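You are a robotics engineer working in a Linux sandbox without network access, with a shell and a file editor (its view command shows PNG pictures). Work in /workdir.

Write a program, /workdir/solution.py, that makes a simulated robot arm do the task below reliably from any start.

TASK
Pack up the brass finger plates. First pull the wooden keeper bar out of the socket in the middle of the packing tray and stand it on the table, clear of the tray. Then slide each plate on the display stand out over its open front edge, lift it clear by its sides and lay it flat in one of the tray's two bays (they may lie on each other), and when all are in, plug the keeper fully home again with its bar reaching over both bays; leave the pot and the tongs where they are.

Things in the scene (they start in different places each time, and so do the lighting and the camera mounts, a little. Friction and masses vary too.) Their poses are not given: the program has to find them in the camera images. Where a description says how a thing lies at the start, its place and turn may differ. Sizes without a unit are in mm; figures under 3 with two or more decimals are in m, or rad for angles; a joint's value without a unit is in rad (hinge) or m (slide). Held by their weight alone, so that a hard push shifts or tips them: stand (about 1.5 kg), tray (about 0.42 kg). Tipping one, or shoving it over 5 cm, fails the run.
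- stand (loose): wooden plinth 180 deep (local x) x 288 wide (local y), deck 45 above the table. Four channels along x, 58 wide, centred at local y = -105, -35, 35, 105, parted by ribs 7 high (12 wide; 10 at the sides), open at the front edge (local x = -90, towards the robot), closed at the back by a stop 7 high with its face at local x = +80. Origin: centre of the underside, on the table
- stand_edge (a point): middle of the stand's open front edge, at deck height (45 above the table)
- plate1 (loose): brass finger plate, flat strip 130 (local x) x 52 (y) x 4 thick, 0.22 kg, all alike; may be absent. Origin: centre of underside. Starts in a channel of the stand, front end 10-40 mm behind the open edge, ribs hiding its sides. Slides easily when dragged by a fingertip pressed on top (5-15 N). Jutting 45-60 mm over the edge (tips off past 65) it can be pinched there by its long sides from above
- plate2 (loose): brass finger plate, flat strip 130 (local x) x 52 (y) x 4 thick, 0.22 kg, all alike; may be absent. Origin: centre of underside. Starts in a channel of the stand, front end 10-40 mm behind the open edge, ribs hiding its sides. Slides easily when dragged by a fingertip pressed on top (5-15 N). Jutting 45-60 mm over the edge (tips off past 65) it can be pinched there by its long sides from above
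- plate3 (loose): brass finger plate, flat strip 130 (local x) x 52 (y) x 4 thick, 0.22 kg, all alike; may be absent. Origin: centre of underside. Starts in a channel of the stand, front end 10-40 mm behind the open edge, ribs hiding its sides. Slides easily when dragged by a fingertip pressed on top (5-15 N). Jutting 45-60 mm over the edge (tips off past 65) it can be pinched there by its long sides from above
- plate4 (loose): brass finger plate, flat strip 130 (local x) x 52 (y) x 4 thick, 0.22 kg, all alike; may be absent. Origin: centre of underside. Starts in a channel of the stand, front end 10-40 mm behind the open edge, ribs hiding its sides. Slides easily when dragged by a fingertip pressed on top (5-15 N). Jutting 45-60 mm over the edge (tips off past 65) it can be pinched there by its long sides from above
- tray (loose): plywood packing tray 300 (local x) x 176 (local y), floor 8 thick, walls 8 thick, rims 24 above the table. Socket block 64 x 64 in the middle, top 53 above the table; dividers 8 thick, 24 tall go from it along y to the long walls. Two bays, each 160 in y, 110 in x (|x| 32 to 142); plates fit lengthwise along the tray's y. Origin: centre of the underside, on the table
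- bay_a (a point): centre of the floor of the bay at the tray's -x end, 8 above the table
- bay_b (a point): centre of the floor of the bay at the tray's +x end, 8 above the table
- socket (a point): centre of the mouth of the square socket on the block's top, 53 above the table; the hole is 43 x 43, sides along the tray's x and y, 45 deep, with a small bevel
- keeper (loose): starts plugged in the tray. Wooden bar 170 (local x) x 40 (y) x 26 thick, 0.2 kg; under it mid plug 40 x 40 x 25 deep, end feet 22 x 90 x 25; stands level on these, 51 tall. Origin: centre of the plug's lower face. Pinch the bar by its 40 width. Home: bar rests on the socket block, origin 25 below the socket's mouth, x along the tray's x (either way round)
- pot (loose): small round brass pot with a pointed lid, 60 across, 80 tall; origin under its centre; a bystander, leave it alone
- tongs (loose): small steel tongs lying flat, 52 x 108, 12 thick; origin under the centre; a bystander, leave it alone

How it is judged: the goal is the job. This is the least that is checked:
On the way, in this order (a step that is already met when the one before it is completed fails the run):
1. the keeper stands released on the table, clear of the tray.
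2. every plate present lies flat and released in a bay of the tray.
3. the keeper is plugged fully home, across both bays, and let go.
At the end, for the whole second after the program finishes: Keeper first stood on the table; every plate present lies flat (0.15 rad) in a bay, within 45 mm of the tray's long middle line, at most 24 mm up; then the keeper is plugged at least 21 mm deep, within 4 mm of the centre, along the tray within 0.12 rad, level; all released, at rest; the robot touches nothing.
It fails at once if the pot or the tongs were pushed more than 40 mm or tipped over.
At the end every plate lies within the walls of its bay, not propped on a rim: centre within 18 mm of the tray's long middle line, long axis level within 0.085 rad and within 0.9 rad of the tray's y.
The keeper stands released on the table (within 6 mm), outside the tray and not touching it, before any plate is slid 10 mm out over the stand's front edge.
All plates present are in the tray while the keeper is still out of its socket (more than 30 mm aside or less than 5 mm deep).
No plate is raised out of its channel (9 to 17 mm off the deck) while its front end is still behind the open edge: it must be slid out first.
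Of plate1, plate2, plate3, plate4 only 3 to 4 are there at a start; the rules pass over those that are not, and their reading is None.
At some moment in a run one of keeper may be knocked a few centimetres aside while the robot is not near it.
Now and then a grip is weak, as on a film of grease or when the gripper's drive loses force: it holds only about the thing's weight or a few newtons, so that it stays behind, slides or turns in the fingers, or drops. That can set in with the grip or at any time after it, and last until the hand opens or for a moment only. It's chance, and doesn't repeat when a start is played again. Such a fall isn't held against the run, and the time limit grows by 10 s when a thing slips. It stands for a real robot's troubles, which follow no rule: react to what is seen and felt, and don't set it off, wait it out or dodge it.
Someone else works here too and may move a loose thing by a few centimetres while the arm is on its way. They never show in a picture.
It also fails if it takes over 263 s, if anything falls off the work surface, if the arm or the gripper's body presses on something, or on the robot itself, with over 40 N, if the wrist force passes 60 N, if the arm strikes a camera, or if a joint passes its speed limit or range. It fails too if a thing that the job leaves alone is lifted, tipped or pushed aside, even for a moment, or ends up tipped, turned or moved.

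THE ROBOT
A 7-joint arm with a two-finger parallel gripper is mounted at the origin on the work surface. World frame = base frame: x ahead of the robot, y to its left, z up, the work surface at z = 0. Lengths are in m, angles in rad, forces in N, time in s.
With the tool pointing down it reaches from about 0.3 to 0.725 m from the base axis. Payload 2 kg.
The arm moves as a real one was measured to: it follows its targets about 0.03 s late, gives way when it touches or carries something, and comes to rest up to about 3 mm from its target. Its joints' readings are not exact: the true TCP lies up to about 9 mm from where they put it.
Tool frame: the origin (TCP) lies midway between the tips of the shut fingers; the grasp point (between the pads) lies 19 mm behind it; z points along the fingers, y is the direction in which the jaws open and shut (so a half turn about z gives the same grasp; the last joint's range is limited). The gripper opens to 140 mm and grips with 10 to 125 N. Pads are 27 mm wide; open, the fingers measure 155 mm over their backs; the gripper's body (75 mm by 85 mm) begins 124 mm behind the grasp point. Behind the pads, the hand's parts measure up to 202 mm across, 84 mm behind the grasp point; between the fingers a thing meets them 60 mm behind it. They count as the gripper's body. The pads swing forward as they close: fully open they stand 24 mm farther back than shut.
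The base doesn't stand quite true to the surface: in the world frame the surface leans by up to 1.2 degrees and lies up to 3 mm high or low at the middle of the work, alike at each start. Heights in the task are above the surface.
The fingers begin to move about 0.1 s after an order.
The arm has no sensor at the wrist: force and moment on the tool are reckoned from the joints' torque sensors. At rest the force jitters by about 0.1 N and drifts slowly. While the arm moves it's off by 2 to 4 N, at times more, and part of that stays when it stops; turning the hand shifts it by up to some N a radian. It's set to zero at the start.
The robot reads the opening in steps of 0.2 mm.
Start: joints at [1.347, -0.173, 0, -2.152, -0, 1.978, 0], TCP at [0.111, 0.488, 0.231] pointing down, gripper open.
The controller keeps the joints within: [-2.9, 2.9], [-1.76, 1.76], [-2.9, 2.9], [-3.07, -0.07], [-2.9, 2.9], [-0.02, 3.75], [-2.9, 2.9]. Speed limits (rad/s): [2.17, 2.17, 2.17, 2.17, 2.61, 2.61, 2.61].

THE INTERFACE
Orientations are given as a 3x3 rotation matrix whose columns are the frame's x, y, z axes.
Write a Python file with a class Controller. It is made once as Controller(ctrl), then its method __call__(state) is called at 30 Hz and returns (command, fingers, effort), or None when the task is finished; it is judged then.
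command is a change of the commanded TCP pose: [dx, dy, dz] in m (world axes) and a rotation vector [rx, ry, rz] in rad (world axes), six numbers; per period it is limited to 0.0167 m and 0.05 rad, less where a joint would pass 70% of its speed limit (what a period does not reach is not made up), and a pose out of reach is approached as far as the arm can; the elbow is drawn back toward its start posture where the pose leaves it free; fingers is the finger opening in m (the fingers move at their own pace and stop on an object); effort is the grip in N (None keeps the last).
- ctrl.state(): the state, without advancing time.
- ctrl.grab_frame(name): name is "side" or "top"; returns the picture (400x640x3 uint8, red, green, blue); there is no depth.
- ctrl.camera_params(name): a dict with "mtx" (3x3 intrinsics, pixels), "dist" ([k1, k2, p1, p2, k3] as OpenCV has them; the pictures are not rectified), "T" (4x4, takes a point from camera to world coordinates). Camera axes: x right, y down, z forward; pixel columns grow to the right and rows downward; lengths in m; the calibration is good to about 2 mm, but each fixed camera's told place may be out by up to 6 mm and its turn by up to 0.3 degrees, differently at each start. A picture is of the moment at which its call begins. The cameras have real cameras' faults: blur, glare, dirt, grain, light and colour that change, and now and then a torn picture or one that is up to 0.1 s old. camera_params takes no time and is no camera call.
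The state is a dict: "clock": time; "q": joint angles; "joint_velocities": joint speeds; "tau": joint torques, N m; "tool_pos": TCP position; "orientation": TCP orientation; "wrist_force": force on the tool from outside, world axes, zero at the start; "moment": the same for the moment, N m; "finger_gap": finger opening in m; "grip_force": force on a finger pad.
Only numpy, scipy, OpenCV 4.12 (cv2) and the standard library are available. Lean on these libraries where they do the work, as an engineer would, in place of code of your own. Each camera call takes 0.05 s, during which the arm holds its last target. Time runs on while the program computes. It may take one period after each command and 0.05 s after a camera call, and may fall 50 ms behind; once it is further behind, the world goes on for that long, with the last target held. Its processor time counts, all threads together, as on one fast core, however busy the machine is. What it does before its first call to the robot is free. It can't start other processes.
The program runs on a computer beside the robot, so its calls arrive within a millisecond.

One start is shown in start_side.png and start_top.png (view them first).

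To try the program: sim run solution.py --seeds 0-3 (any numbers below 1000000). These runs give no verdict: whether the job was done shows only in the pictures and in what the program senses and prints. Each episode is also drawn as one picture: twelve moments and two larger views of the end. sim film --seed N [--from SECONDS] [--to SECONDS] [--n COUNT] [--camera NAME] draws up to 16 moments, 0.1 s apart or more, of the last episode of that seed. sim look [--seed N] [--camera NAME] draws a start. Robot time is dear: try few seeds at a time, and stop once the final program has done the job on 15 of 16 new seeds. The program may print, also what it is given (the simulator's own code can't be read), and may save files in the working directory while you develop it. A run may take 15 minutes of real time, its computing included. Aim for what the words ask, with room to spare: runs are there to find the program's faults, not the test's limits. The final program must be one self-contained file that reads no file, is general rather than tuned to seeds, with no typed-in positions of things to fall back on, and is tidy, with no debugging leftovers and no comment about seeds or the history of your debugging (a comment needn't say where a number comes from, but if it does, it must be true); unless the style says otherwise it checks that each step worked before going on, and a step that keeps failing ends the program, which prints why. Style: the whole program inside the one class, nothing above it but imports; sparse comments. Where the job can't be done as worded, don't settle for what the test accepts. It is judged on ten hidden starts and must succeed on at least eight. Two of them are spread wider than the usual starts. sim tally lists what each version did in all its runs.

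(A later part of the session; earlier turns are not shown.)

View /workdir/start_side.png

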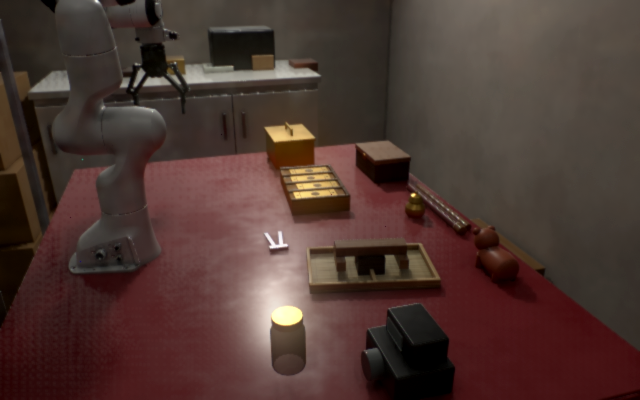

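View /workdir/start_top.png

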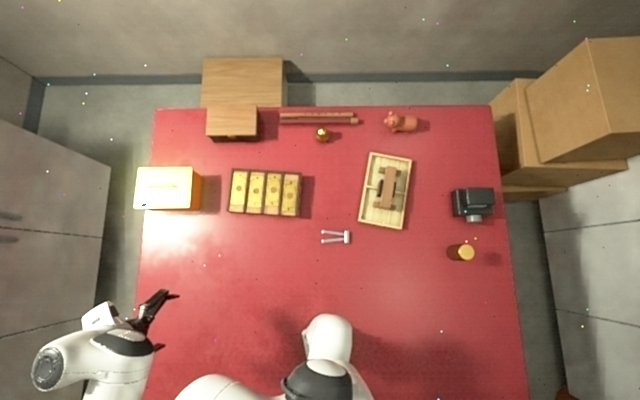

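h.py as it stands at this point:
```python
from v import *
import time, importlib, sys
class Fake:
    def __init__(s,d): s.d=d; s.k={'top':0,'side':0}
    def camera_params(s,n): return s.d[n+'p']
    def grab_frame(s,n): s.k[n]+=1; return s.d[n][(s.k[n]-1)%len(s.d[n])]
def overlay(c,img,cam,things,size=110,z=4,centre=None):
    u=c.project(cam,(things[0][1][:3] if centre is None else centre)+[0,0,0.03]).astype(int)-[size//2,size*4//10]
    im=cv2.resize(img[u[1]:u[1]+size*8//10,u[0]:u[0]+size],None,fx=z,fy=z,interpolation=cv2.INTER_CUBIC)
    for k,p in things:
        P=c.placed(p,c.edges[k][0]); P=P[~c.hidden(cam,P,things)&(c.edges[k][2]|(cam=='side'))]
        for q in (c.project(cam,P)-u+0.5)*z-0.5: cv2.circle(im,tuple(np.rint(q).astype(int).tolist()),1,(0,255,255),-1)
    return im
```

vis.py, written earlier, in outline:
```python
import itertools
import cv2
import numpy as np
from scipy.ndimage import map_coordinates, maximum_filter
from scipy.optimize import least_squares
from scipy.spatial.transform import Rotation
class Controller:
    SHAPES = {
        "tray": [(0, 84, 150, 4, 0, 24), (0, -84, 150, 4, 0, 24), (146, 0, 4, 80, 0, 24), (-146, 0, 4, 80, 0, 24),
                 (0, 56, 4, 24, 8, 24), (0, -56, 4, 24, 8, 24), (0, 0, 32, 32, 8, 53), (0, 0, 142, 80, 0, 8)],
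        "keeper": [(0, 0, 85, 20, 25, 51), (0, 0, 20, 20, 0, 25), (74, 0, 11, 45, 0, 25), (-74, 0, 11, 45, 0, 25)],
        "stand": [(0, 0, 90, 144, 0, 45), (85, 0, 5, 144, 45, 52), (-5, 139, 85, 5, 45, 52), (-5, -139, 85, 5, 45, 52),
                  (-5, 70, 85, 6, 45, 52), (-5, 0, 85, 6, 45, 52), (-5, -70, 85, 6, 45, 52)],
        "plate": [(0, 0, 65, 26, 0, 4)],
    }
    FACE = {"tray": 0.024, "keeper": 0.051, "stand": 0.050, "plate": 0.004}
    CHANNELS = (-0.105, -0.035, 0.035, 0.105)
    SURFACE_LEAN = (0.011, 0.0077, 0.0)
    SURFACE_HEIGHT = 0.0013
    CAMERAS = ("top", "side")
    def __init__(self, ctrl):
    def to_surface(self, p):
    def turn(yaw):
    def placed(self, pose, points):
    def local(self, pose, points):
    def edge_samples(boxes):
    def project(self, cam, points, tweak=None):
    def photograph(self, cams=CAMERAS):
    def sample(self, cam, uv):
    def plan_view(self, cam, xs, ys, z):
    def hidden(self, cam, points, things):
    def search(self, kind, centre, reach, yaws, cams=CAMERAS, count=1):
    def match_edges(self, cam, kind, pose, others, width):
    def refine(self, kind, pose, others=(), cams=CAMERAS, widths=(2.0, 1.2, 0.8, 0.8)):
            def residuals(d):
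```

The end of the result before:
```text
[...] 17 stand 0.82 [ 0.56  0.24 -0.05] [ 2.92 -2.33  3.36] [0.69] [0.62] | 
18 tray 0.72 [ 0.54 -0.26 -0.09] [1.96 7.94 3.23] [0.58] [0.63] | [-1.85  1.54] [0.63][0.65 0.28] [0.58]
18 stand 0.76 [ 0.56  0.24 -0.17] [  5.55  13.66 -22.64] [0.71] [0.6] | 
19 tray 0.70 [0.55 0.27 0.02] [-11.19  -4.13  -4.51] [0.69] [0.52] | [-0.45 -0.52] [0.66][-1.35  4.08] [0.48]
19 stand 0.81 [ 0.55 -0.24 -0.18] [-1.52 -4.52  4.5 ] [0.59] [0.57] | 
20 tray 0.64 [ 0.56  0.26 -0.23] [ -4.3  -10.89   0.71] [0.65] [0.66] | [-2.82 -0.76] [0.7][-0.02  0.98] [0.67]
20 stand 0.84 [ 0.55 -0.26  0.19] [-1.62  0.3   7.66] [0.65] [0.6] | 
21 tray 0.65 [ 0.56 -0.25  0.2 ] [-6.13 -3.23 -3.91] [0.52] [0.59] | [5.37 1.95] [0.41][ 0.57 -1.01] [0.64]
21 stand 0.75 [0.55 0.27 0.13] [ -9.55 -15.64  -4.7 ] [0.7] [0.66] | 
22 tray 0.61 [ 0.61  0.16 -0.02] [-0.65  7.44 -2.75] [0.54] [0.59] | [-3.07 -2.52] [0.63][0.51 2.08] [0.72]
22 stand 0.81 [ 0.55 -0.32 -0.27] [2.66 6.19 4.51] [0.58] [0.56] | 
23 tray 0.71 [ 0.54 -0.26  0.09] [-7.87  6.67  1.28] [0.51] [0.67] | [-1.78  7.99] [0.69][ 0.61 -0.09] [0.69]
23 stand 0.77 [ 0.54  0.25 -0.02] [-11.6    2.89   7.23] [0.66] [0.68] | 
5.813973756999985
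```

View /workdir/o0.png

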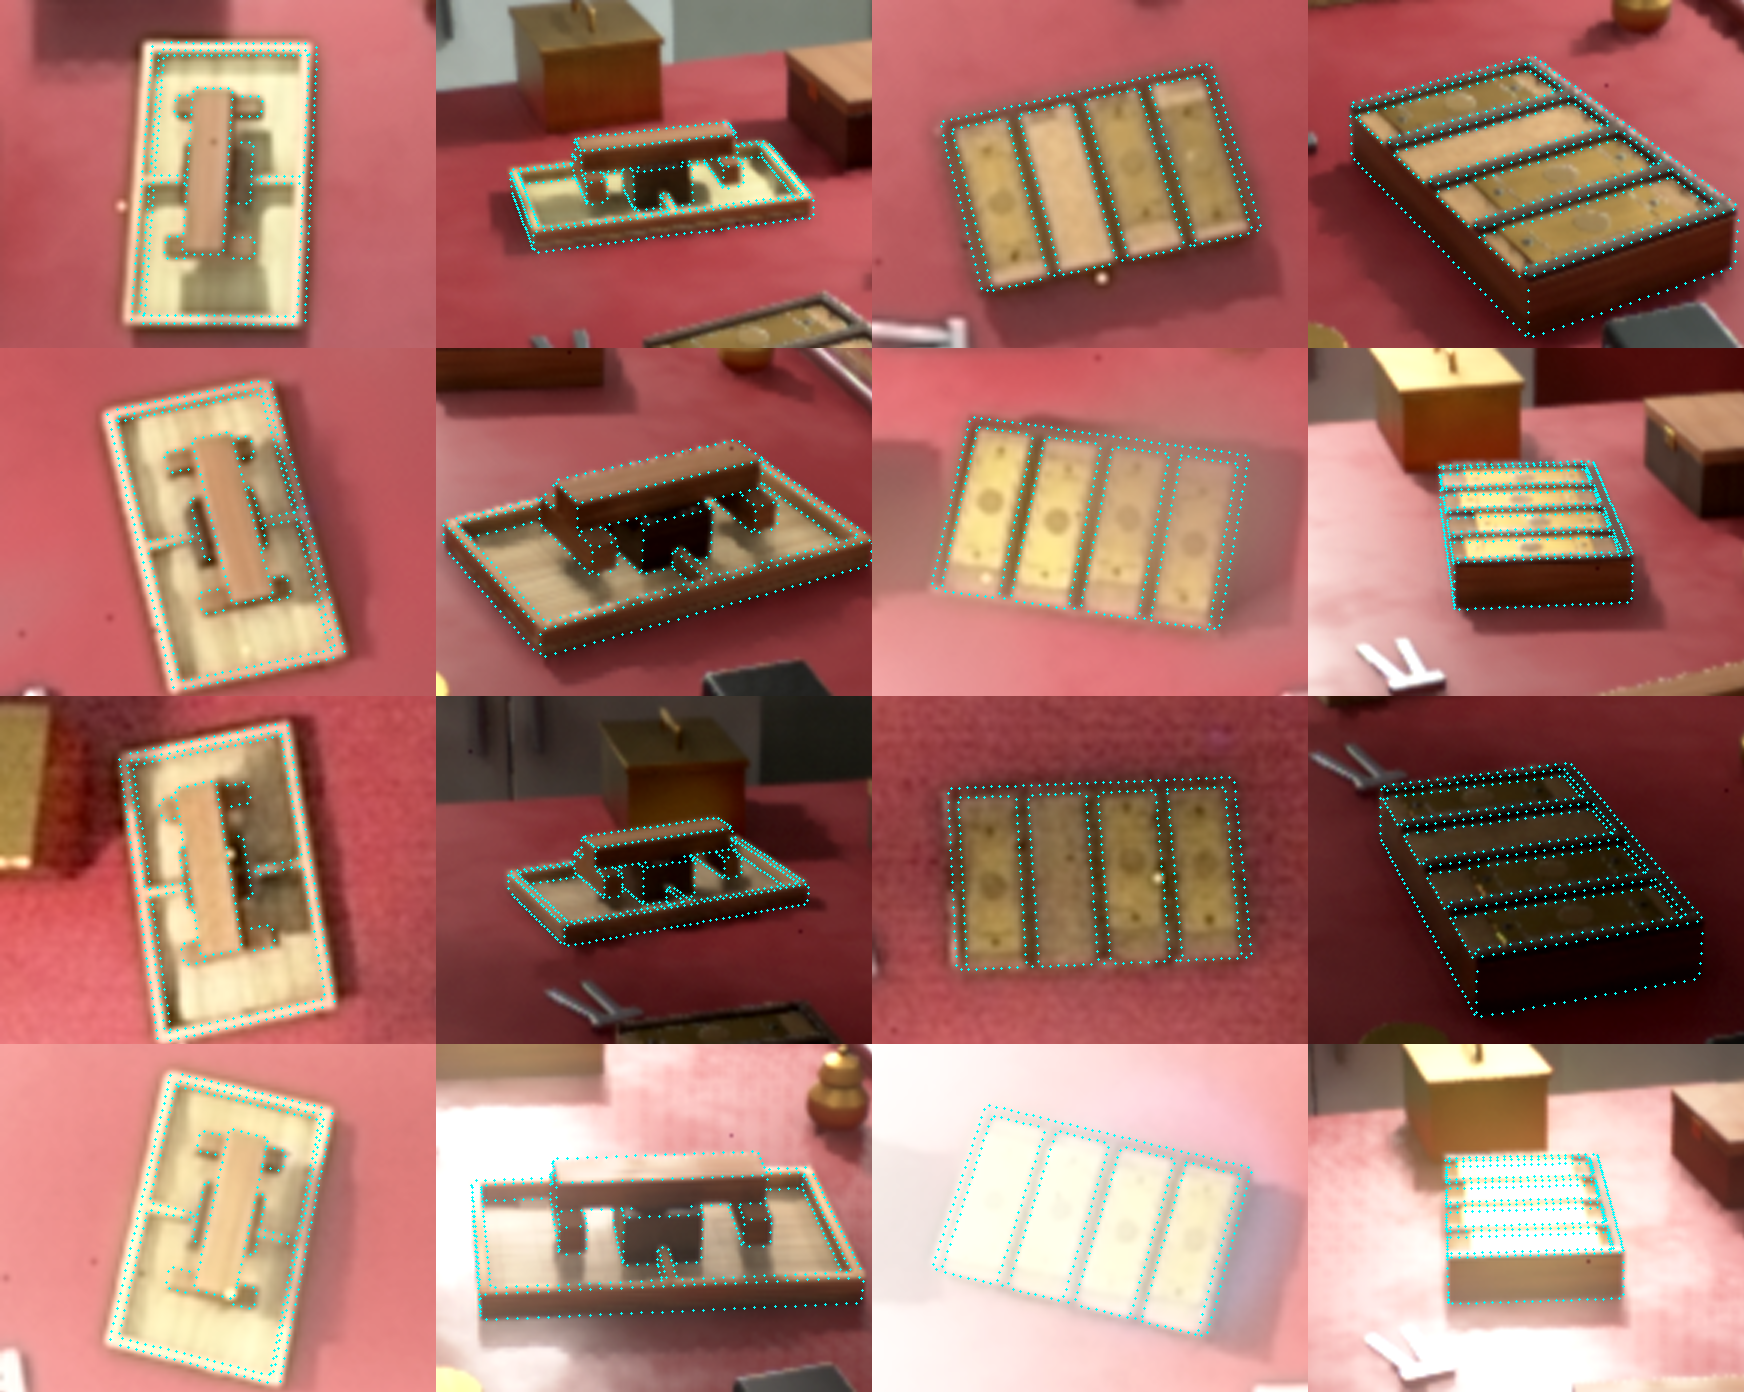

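```bash
cd /workdir; cat > vis.py <<'E'
import cv2
import numpy as np
from scipy.spatial.transform import Rotation


class Controller:
    # Boxes in drawing order: centre x, y, half length, half width, bottom, top (mm), material.
    SHAPES = {
        "tray": [(0, 0, 142, 80, 0, 8, 0), (0, 84, 150, 4, 0, 24, 1), (0, -84, 150, 4, 0, 24, 1),
                 (146, 0, 4, 80, 0, 24, 1), (-146, 0, 4, 80, 0, 24, 1), (0, 56, 4, 24, 8, 24, 1),
                 (0, -56, 4, 24, 8, 24, 1), (0, 0, 32, 32, 8, 53, 2)],
        "keeper": [(0, 0, 20, 20, 0, 25, 0), (74, 0, 11, 45, 0, 25, 0), (-74, 0, 11, 45, 0, 25, 0),
                   (0, 0, 85, 20, 25, 51, 1)],
        "stand": [(0, 0, 90, 144, 0, 45, 0), (85, 0, 5, 144, 45, 52, 1), (-5, 139, 85, 5, 45, 52, 1),
                  (-5, -139, 85, 5, 45, 52, 1), (-5, 70, 85, 6, 45, 52, 1), (-5, 0, 85, 6, 45, 52, 1),
                  (-5, -70, 85, 6, 45, 52, 1)],
        "plate": [(0, 0, 65, 26, 0, 4, 0)],
    }
    FACE = {"tray": 0.024, "keeper": 0.051, "stand": 0.050, "plate": 0.004}
    CHANNELS = (-0.105, -0.035, 0.035, 0.105)
    SURFACE_LEAN = (0.011, 0.0077, 0.0)
    SURFACE_HEIGHT = 0.0013
    CAMERAS = ("top", "side")

    def __init__(self, ctrl):
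        cv2.setNumThreads(1)
        self.ctrl = ctrl
        self.lean = Rotation.from_rotvec(self.SURFACE_LEAN)
        self.boxes = {k: np.array([[(x - a, y - b, z0), (x + a, y + b, z1)] for x, y, a, b, z0, z1, _ in v]) / 1000
                      for k, v in self.SHAPES.items()}
        self.outlines = {k: self.outline(k) for k in self.SHAPES}
        self.cams = {}
        for name in self.CAMERAS:
            p = ctrl.camera_params(name)
            self.cams[name] = dict(K=np.array(p["mtx"]), dist=np.array(p["dist"]), pos=self.to_surface(p["T"][:3, 3]),
                                   R=self.lean.inv().as_matrix() @ p["T"][:3, :3])
        self.images = {}
        self.aligned = False

    def to_surface(self, p):
        return self.lean.inv().apply(np.array(p) - [0, 0, self.SURFACE_HEIGHT])

    @staticmethod
    def turn(yaw):
        c, s = np.cos(yaw), np.sin(yaw)
        return np.array([[c, -s, 0], [s, c, 0], [0, 0, 1]])

    def placed(self, pose, points):
        return np.asarray(points) @ self.turn(pose[3]).T + pose[:3]

    def local(self, pose, points):
        return (np.asarray(points) - pose[:3]) @ self.turn(pose[3])

    def outline(self, kind):
        """Points x, y and direction along the edges of a thing's upper face."""
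        rows = []
        for box in self.boxes[kind][abs(self.boxes[kind][:, 1, 2] - self.FACE[kind]) < 0.006]:
            for axis in (0, 1):
                for t in np.arange(box[0, axis] + 0.002, box[1, axis], 0.004) if np.ptp(box[:, axis]) > 0.03 else ():
                    rows += [(s, t, np.pi / 2) if axis else (t, s, 0) for s in box[:, 1 - axis]]
        return np.array(rows)

    def project(self, cam, points):
        c = self.cams[cam]
        p = (points - c["pos"]) @ c["R"]
        return p[..., :2] / p[..., 2:] * np.diag(c["K"])[:2] + c["K"][:2, 2]

    def photograph(self, cams=CAMERAS):
        mix = np.float32([[0.3, 0.5, 0.2], [0.8, -0.8, 0], [0, 0.8, -0.8]])
        for cam in cams:
            a, b, c = (self.ctrl.grab_frame(cam) for _ in range(3))
            median = np.maximum(np.minimum(a, b), np.minimum(np.maximum(a, b), c))
            if self.cams[cam]["dist"].any():
                median = cv2.undistort(median, self.cams[cam]["K"], self.cams[cam]["dist"])
            self.images[cam] = cv2.transform(median.astype(np.float32), mix)

    def plan_view(self, cam, frame, xs, ys, z):
        x, y = np.meshgrid(xs, ys, indexing="ij")
        uv = self.project(cam, self.placed(frame, np.dstack([x, y, np.full_like(x, z)]))).astype(np.float32)
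        return cv2.remap(self.images[cam], uv, None, cv2.INTER_CUBIC, borderMode=cv2.BORDER_REPLICATE)

    def search(self, kind, centre, reach, yaws, cams=CAMERAS, count=1):
        """Poses at which the outline of a thing's upper face best matches the edge directions in plan view."""
        step = 0.005
        points, angles = self.outlines[kind][:, :2], self.outlines[kind][:, 2]
        half = int(np.linalg.norm(points, axis=1).max() / step) + 2
        xs, ys = (c + step * np.arange(-n, n + 1) for c, n in zip(centre, (np.array(reach) / step).astype(int) + half))
        field = 0
        for cam in cams:
            view = cv2.GaussianBlur(self.plan_view(cam, np.zeros(4), xs, ys, centre[2] + self.FACE[kind]), None, 0.5)
            gx, gy = np.gradient(view, axis=(0, 1))
            xx, yy, xy = (gx * gx).sum(2), (gy * gy).sum(2), (gx * gy).sum(2)
            norm = 0.5 * (xx + yy) + 0.5 * cv2.GaussianBlur(xx + yy, None, 2.0) + 2.0
            blur = 0.7 if cam == cams[0] or self.aligned else 2.0
            field = field + cv2.GaussianBlur(np.dstack([yy - xx, -2 * xy]) / norm[..., None], None, blur, sigmaY=0.7)
        scores = []
        for yaw in yaws:
            cell = np.rint(points @ self.turn(yaw)[:2, :2].T / step).astype(int) + half
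            angle = 2 * (yaw + angles)
            template = np.zeros((2 * half + 1, 2 * half + 1, 2), np.float32)
            np.add.at(template, (cell[:, 0], cell[:, 1]), np.c_[np.cos(angle), np.sin(angle)] / len(cell))
            scores.append(cv2.matchTemplate(field, template, cv2.TM_CCORR))
        scores = np.array(scores)
        found = []
        for _ in range(count):
            k, i, j = np.unravel_index(scores.argmax(), scores.shape)
            found.append(np.array([xs[i + half], ys[j + half], centre[2], yaws[k]]))
            self.dbg = scores[k, i, j]
            scores[max(k - 4, 0):k + 5, max(i - 4, 0):i + 5, max(j - 4, 0):j + 5] = -1
        return found

    def render(self, cam, things, corner, size):
        """Share of each pixel of a window covered by each kind of face, and which of these belong to things[0]."""
        zoom, faces, labels = 4, [], {}
        for n, (kind, pose) in enumerate(things):
            eye = self.local(pose, self.cams[cam]["pos"])
            for box, shape in zip(self.boxes[kind], self.SHAPES[kind]):
                corners = np.stack(np.meshgrid(*box.T, indexing="ij"), -1)
                uv = self.project(cam, self.placed(pose, corners))
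                uv = np.rint(((uv - corner + 0.5) * zoom - 0.5) * 16).astype(np.int32)
                distance = np.linalg.norm(box.mean(0)[:2] - eye[:2])
                for axis in range(3):
                    if not box[0, axis] < eye[axis] < box[1, axis]:
                        quad = uv.take(int(eye[axis] > box[1, axis]), axis).reshape(4, 2)[[0, 1, 3, 2]]
                        order = (round(pose[2] + box[1, 2], 3), axis == 2, -distance)
                        faces.append((order, labels.setdefault((n, shape[6], axis), len(labels) + 1), quad))
        canvas = np.zeros((size[1] * zoom, size[0] * zoom), np.uint8)
        for _, label, quad in sorted(faces, key=lambda f: f[0]):
            cv2.fillConvexPoly(canvas, quad, label, cv2.LINE_8, 4)
        cover = [cv2.resize(cv2.compare(canvas, k, cv2.CMP_EQ), size, interpolation=cv2.INTER_AREA)
                 for k in labels.values()]
        return np.dstack(cover) / np.float32(255), np.array([key[0] for key in labels])

    def fit(self, cam, things, moving=1, blurs=(1.5, 1.5, 1.0, 0.7, 0.5, 0.5)):
        """Moves the first things as one until their rendering matches the picture.

        Face colours are free and only fine detail is compared, so lighting and glare matter little.
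        Returns the first thing's pose, the information matrix of x, y, yaw, and the share of detail explained.
        """
        things = [(kind, pose.copy()) for kind, pose in things]
        kind, pose = things[0]
        c = self.cams[cam]
        hull = np.stack(np.meshgrid(*np.c_[self.boxes[kind].min((0, 1)), self.boxes[kind].max((0, 1))]), -1)
        uv = self.project(cam, self.placed(pose, hull.reshape(-1, 3)))
        limit = np.array(self.images[cam].shape[1::-1])
        lo, hi = np.clip(uv.min(0) - 8, 0, limit - 8).astype(int), np.clip(uv.max(0) + 9, 8, limit).astype(int)
        picture = self.images[cam][lo[1]:hi[1], lo[0]:hi[0]]
        pixels = np.dstack(np.meshgrid(np.arange(lo[0], hi[0]), np.arange(lo[1], hi[1])))
        rays = np.dstack([(pixels - c["K"][:2, 2]) / np.diag(c["K"])[:2], np.ones(pixels.shape[:2])]) @ c["R"].T
        ground = c["pos"] + rays * (pose[2] + self.FACE[kind] - c["pos"][2]) / rays[..., 2:]
        flows = [(self.project(cam, ground + 1e-3 * d) - pixels) * 1e3
                 for d in (*np.eye(3)[:2], np.cross([0, 0, 1], ground - pose[:3]))]

        def detail(image, blur):
            return cv2.GaussianBlur(image, None, blur) - cv2.GaussianBlur(image, None, blur + 2)

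        for blur in blurs:
            cover, owner = self.render(cam, things, lo, tuple(hi - lo))
            own = owner < moving
            near = cv2.dilate((cover[..., own].sum(2) > 0.1).astype(np.uint8), np.ones((7, 7))) > 0
            basis = detail(cv2.GaussianBlur(cover, None, 0.8), blur)
            A, b = basis[near], detail(picture, blur)[near]
            weight = np.ones((len(b), 1), np.float32)
            for _ in range(2):
                colours = np.linalg.solve(A.T @ (weight * A) + 1e-2 * np.eye(len(owner)), A.T @ (weight * b))
                error = b - A @ colours
                square = (error ** 2).sum(1, keepdims=True)
                noise = np.median(square) + 0.2
                weight = (1 / (1 + square / (6 * noise))).astype(np.float32)
            gv, gu = np.gradient(basis[..., own] @ colours[own], axis=(0, 1))
            J = np.stack([-(gu[near] * f[near, :1] + gv[near] * f[near, 1:]) for f in flows], -1)
            Jw = (J * weight[..., None]).reshape(-1, 3)
            info = Jw.T @ J.reshape(-1, 3) / noise + np.diag([1e4, 1e4, 1e2])
            d = 1.2 * np.linalg.solve(info, Jw.T @ error.ravel() / noise)
            pivot = pose[:3].copy()
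            for _, p in things[:moving]:
                p[:3] = pivot + self.turn(d[2]) @ (p[:3] - pivot) + [d[0], d[1], 0]
                p[3] += d[2]
        rest = b - A[:, ~own] @ colours[~own]
        return pose, info, 1 - np.sqrt(square).sum() / (np.linalg.norm(rest, axis=1).sum() + 1e-6)
E
cat >> h.py <<'E'
def overlay(c,img,cam,things,size=110,z=4,centre=None):
    u=c.project(cam,(things[0][1][:3] if centre is None else centre)+[0,0,0.03]).astype(int)-[size//2,size*4//10]
    u=np.clip(u,0,[640-size,400-size])
    im=cv2.resize(img[u[1]:u[1]+size*8//10,u[0]:u[0]+size],None,fx=z,fy=z,interpolation=cv2.INTER_CUBIC)
    for k,p in things:
        for b in c.boxes[k]:
            q=np.array([[b[i,0],b[j,1],b[1,2]] for i,j in ((0,0),(0,1),(1,1),(1,0))])
            q=(c.project(cam,c.placed(p,q))-u+0.5)*z-0.5
            cv2.polylines(im,[np.rint(q*16).astype(np.int32)],True,(0,255,255),1,cv2.LINE_AA,4)
    return im
E
cat > e1.py <<'E'
from h import *; from vis import Controller
np.set_printoptions(precision=2,suppress=True,linewidth=200)
D=load(); out=[]; R=[]
for i,d in enumerate(D):
    c=Controller(Fake(d)); c.photograph(); t=time.process_time(); row=[]; res={}; ts=0
    for kind in ('tray','stand'):
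        t0=time.process_time()
        p=c.search(kind,(0.55,0,0),(0.2,0.48),np.arange(-1.55,1.56,0.06))[0]; s=c.dbg; ts+=time.process_time()-t0
        oth=lambda p:[(kind,p)]+([('keeper',p+[0,0,0.028,0])] if kind=='tray' else [])
        a,ia,qa=c.fit('top',oth(p),2)
        b=c.search(kind,a,(0.016,0.03),[a[3]],('side',))[0]
        b,ib,qb=c.fit('side',oth(b),2)
        res[kind]=(a,b)
        print(i,kind,'%.2f'%s,a[[0,1,3]],(b-a)[[0,1,3]]*1e3,'%.2f %.2f'%(qa,qb),np.diag(ia)**-.5*1e3,np.diag(ib)**-.5*1e3,end=' | ')
        for cam,p in (('top',a),('side',b)):
            th=oth(p)
            if kind=='tray':
                k,_,q=c.fit(cam,th[::-1]); print(c.local(p,k[:3])[:2]*1e3,'%.2f'%q,end='')
            row.append(overlay(c,d[cam][1],cam,th,110 if cam=='top' else 146,4 if cam=='top' else 3)[:348,:436])
        print()
    out.append(np.hstack(row)); R.append(res)
print(time.process_time()-t,ts)
pickle.dump(R,open('R.pkl','wb'))
cv2.imwrite('o0.png',np.vstack([out[i] for i in (0,1,6,11)])[...,::-1])
E
OMP_NUM_THREADS=1 OPENBLAS_NUM_THREADS=1 python3 e1.py
```

View /workdir/o0.png

```text
0 tray 1.15 [ 0.55  0.28 -0.04] [  4.19 -22.94 -10.34] 0.48 0.46 [0.06 0.05 0.55] [0.06 0.1  0.88] | [ 3.19 -2.  ] 0.22[ 1.04 -2.28] 0.44
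0 stand 1.36 [ 0.54 -0.25  0.18] [  5.51 -15.86  -4.75] 0.54 0.52 [0.06 0.04 0.55] [0.03 0.03 0.31] | 
1 tray 1.15 [ 0.57 -0.24  0.18] [-6.26 -2.08 -6.23] 0.41 0.41 [0.07 0.06 0.76] [0.04 0.05 0.46] | [1.21 0.53] 0.35[-0.67 -1.78] 0.49
1 stand 1.38 [ 0.58  0.25 -0.17] [-5.74 -0.51 -3.61] 0.42 0.42 [0.1  0.05 0.8 ] [0.14 0.11 1.11] | 
2 tray 1.22 [ 0.57 -0.24 -0.23] [-1.76  7.53  6.56] 0.50 0.42 [0.06 0.05 0.61] [0.04 0.05 0.52] | [ 0.12 -1.11] 0.28[-0.38 -0.92] 0.58
2 stand 1.36 [ 0.55  0.25 -0.16] [-0.76 14.21 10.66] 0.54 0.26 [0.06 0.04 0.58] [0.11 0.17 1.11] | 
3 tray 1.07 [0.57 0.26 0.1 ] [ -3.22 -11.35   0.12] 0.45 0.41 [0.08 0.05 0.62] [0.09 0.13 1.09] | [-0.81  0.36] 0.20[-1.01 -2.18] 0.40
3 stand 1.41 [ 0.55 -0.26  0.13] [-1.67 -0.15 14.69] 0.45 0.32 [0.08 0.05 0.73] [0.05 0.04 0.49] | 
4 tray 1.27 [ 0.49 -0.14 -0.17] [ 1.42 -1.07  0.81] 0.43 0.34 [0.07 0.06 0.67] [0.06 0.08 0.9 ] | [-0.96 -1.51] 0.38[ 0.27 -0.29] 0.57
4 stand 1.32 [ 0.54  0.31 -0.43] [-0.5   7.28  3.44] 0.43 0.30 [0.08 0.06 0.84] [0.18 0.15 1.6 ] | 
5 tray 1.12 [ 0.57  0.26 -0.23] [ 1.36 16.09  5.1 ] 0.48 0.42 [0.06 0.04 0.49] [0.08 0.13 1.22] | [-1.8  -0.44] 0.24[-0.5  -2.14] 0.49
5 stand 1.46 [ 0.53 -0.26 -0.09] [3.6  6.45 6.57] 0.61 0.21 [0.06 0.03 0.49] [0.08 0.07 0.63] | 
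6 tray 1.16 [0.48 0.36 0.23] [ 7.52  9.42 -1.45] 0.49 0.46 [0.06 0.04 0.47] [0.09 0.11 0.94] | [ 2.41 -0.95] 0.29[-0.2  -0.58] 0.46
6 stand 1.34 [ 0.47 -0.2   0.07] [ 3.06 10.31  2.83] 0.43 0.39 [0.11 0.05 0.83] [0.06 0.05 0.51] | 
7 tray 1.18 [0.56 0.26 0.16] [-4.73  9.52 -1.2 ] 0.51 0.47 [0.07 0.05 0.54] [0.07 0.11 0.9 ] | [-1.96  0.79] 0.29[-0.42 -1.07] 0.47
7 stand 1.47 [ 0.55 -0.24 -0.1 ] [-2.27  9.32 -3.21] 0.54 0.46 [0.07 0.04 0.59] [0.05 0.04 0.45] | 
8 tray 1.15 [ 0.46  0.19 -0.21] [-2.31 -9.65 -3.17] 0.51 0.45 [0.05 0.04 0.44] [0.07 0.1  0.99] | [ 0.84 -1.75] 0.23[ 0.44 -0.63] 0.62
8 stand 1.38 [ 0.6  -0.19  0.47] [-0.09 -6.74  6.35] 0.58 0.35 [0.05 0.04 0.49] [0.05 0.05 0.51] | 
9 tray 1.07 [ 0.54 -0.26  0.09] [-10.36   3.35   2.86] 0.30 0.43 [0.12 0.09 1.07] [0.03 0.04 0.41] | [5.16 1.37] 0.25[ 1.49 -0.46] 0.63
9 stand 1.23 [0.56 0.24 0.02] [-10.32   9.81   3.53] 0.50 0.35 [0.07 0.05 0.65] [0.11 0.13 1.11] | 
10 tray 1.24 [ 0.55 -0.25 -0.09] [ 1.88 11.23 -0.01] 0.50 0.46 [0.06 0.05 0.6 ] [0.03 0.04 0.42] | [ 1.29 -2.47] 0.25[ 0.51 -0.21] 0.51
10 stand 1.21 [ 0.57  0.18 -0.07] [ 1.8  20.53 14.07] 0.38 0.20 [0.1  0.05 0.77] [0.15 0.14 1.19] | 
11 tray 1.16 [ 0.54 -0.24 -0.18] [ 9.26  7.65 -3.66] 0.48 0.42 [0.06 0.05 0.62] [0.04 0.05 0.56] | [ 0.89 -1.23] 0.29[-0.17  0.54] 0.58
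11 stand 0.92 [ 0.52  0.18 -0.18] [ 9.1  20.25 -9.16] 0.22 0.17 [0.08 0.1  0.85] [0.18 0.21 1.16] | 
12 tray 1.19 [ 0.45  0.37 -0.19] [-10.44   4.31   1.96] 0.47 0.43 [0.07 0.04 0.5 ] [0.07 0.13 1.05] | [ 6.37 -0.76] 0.29[ 0.69 -0.99] 0.44
12 stand 1.43 [ 0.53 -0.21  0.02] [-4.28  6.05 10.71] 0.55 0.48 [0.06 0.04 0.56] [0.04 0.03 0.38] | 
13 tray 1.13 [ 0.57  0.27 -0.25] [ -7.64   1.78 -13.1 ] 0.43 0.47 [0.08 0.05 0.59] [0.07 0.11 1.04] | [-1.23  1.46] 0.21[ 0.04 -2.4 ] 0.53
13 stand 1.28 [ 0.54 -0.23 -0.1 ] [-6.46  3.19  5.31] 0.49 0.32 [0.08 0.05 0.74] [0.06 0.05 0.55] | 
14 tray 1.20 [0.57 0.25 0.11] [ -2.39 -11.8    0.64] 0.49 0.43 [0.07 0.04 0.49] [0.08 0.12 1.01] | [ 5.12 -1.13] 0.28[ 1.27 -1.15] 0.47
14 stand 1.22 [ 0.56 -0.25  0.15] [-2.13 -6.19 12.23] 0.61 0.33 [0.06 0.04 0.53] [0.05 0.04 0.43] | 
15 tray 1.20 [0.54 0.23 0.03] [ 9.16 -0.21 -6.66] 0.27 0.43 [0.14 0.11 1.28] [0.05 0.11 0.85] | [6.54 4.97] 0.26[ 0.21 -1.26] 0.48
15 stand 1.38 [ 0.57 -0.24 -0.03] [-1.93 -2.25  2.9 ] 0.57 0.38 [0.07 0.04 0.59] [0.05 0.04 0.48] | 
16 tray 1.28 [0.55 0.24 0.17] [ 4.25  7.33 11.77] 0.48 0.47 [0.06 0.05 0.57] [0.07 0.1  0.86] | [ 2.16 -1.83] 0.43[ 0.06 -0.74] 0.49
16 stand 1.44 [ 0.56 -0.27 -0.06] [5.85 9.07 7.14] 0.54 0.32 [0.07 0.04 0.61] [0.05 0.05 0.51] | 
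17 tray 1.17 [ 0.54 -0.25  0.05] [ 3.79 -5.37  0.38] 0.50 0.45 [0.06 0.05 0.56] [0.03 0.04 0.42] | [2.97 0.15] 0.24[ 0.44 -0.7 ] 0.44
17 stand 1.46 [ 0.56  0.25 -0.05] [ 2.17 -5.07  3.27] 0.54 0.46 [0.08 0.04 0.64] [0.13 0.1  1.12] | 
18 tray 1.21 [ 0.54 -0.26 -0.08] [ 1.03  7.82 -4.11] 0.48 0.44 [0.07 0.05 0.66] [0.04 0.04 0.46] | [ 3.11 -1.16] 0.25[ 0.34 -1.04] 0.63
18 stand 1.19 [ 0.56  0.24 -0.17] [ 7.32 27.47 -4.98] 0.49 0.26 [0.07 0.04 0.62] [0.11 0.18 1.05] | 
19 tray 1.18 [0.55 0.27 0.02] [-2.43  4.24  4.8 ] 0.47 0.46 [0.08 0.05 0.57] [0.07 0.12 0.99] | [-0.95  1.38] 0.23[-0.59 -1.22] 0.48
19 stand 1.41 [ 0.55 -0.24 -0.17] [-1.73 -0.66  5.82] 0.55 0.31 [0.07 0.04 0.57] [0.06 0.06 0.58] | 
20 tray 1.07 [ 0.56  0.25 -0.23] [-4.5  -6.27 14.05] 0.43 0.46 [0.07 0.05 0.53] [0.08 0.11 1.14] | [-2.91  0.86] 0.38[-0.74 -1.87] 0.48
20 stand 1.45 [ 0.55 -0.26  0.19] [-1.05 -4.19 14.51] 0.57 0.27 [0.06 0.04 0.55] [0.06 0.05 0.6 ] | 
21 tray 1.07 [ 0.56 -0.25  0.21] [-4.14 -2.84 -7.02] 0.25 0.28 [0.12 0.08 0.89] [0.06 0.06 0.62] | [-2.18 10.75] 0.21[-0.48 -1.5 ] 0.45
21 stand 1.16 [0.55 0.27 0.13] [ -8.8  -14.53  -6.66] 0.55 0.48 [0.05 0.04 0.5 ] [0.08 0.09 0.79] | 
22 tray 1.03 [ 0.61  0.16 -0.02] [-0.51 11.36  0.02] 0.48 0.42 [0.07 0.05 0.6 ] [0.06 0.1  0.88] | [-2.25 -2.54] 0.23[ 0.01 -0.58] 0.55
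22 stand 1.39 [ 0.55 -0.32 -0.28] [ 3.24 10.59  2.46] 0.55 0.47 [0.07 0.04 0.58] [0.04 0.04 0.38] | 
23 tray 1.25 [ 0.54 -0.25  0.09] [-8.13  2.78  2.86] 0.42 0.45 [0.08 0.07 0.78] [0.04 0.04 0.41] | [1.9  3.05] 0.25[-0.25 -0.9 ] 0.51
23 stand 1.39 [ 0.54  0.25 -0.02] [-10.72   2.17   6.11] 0.59 0.50 [0.05 0.04 0.51] [0.08 0.09 0.81] | 
3.3202803230000058 2.2206229000000093
```

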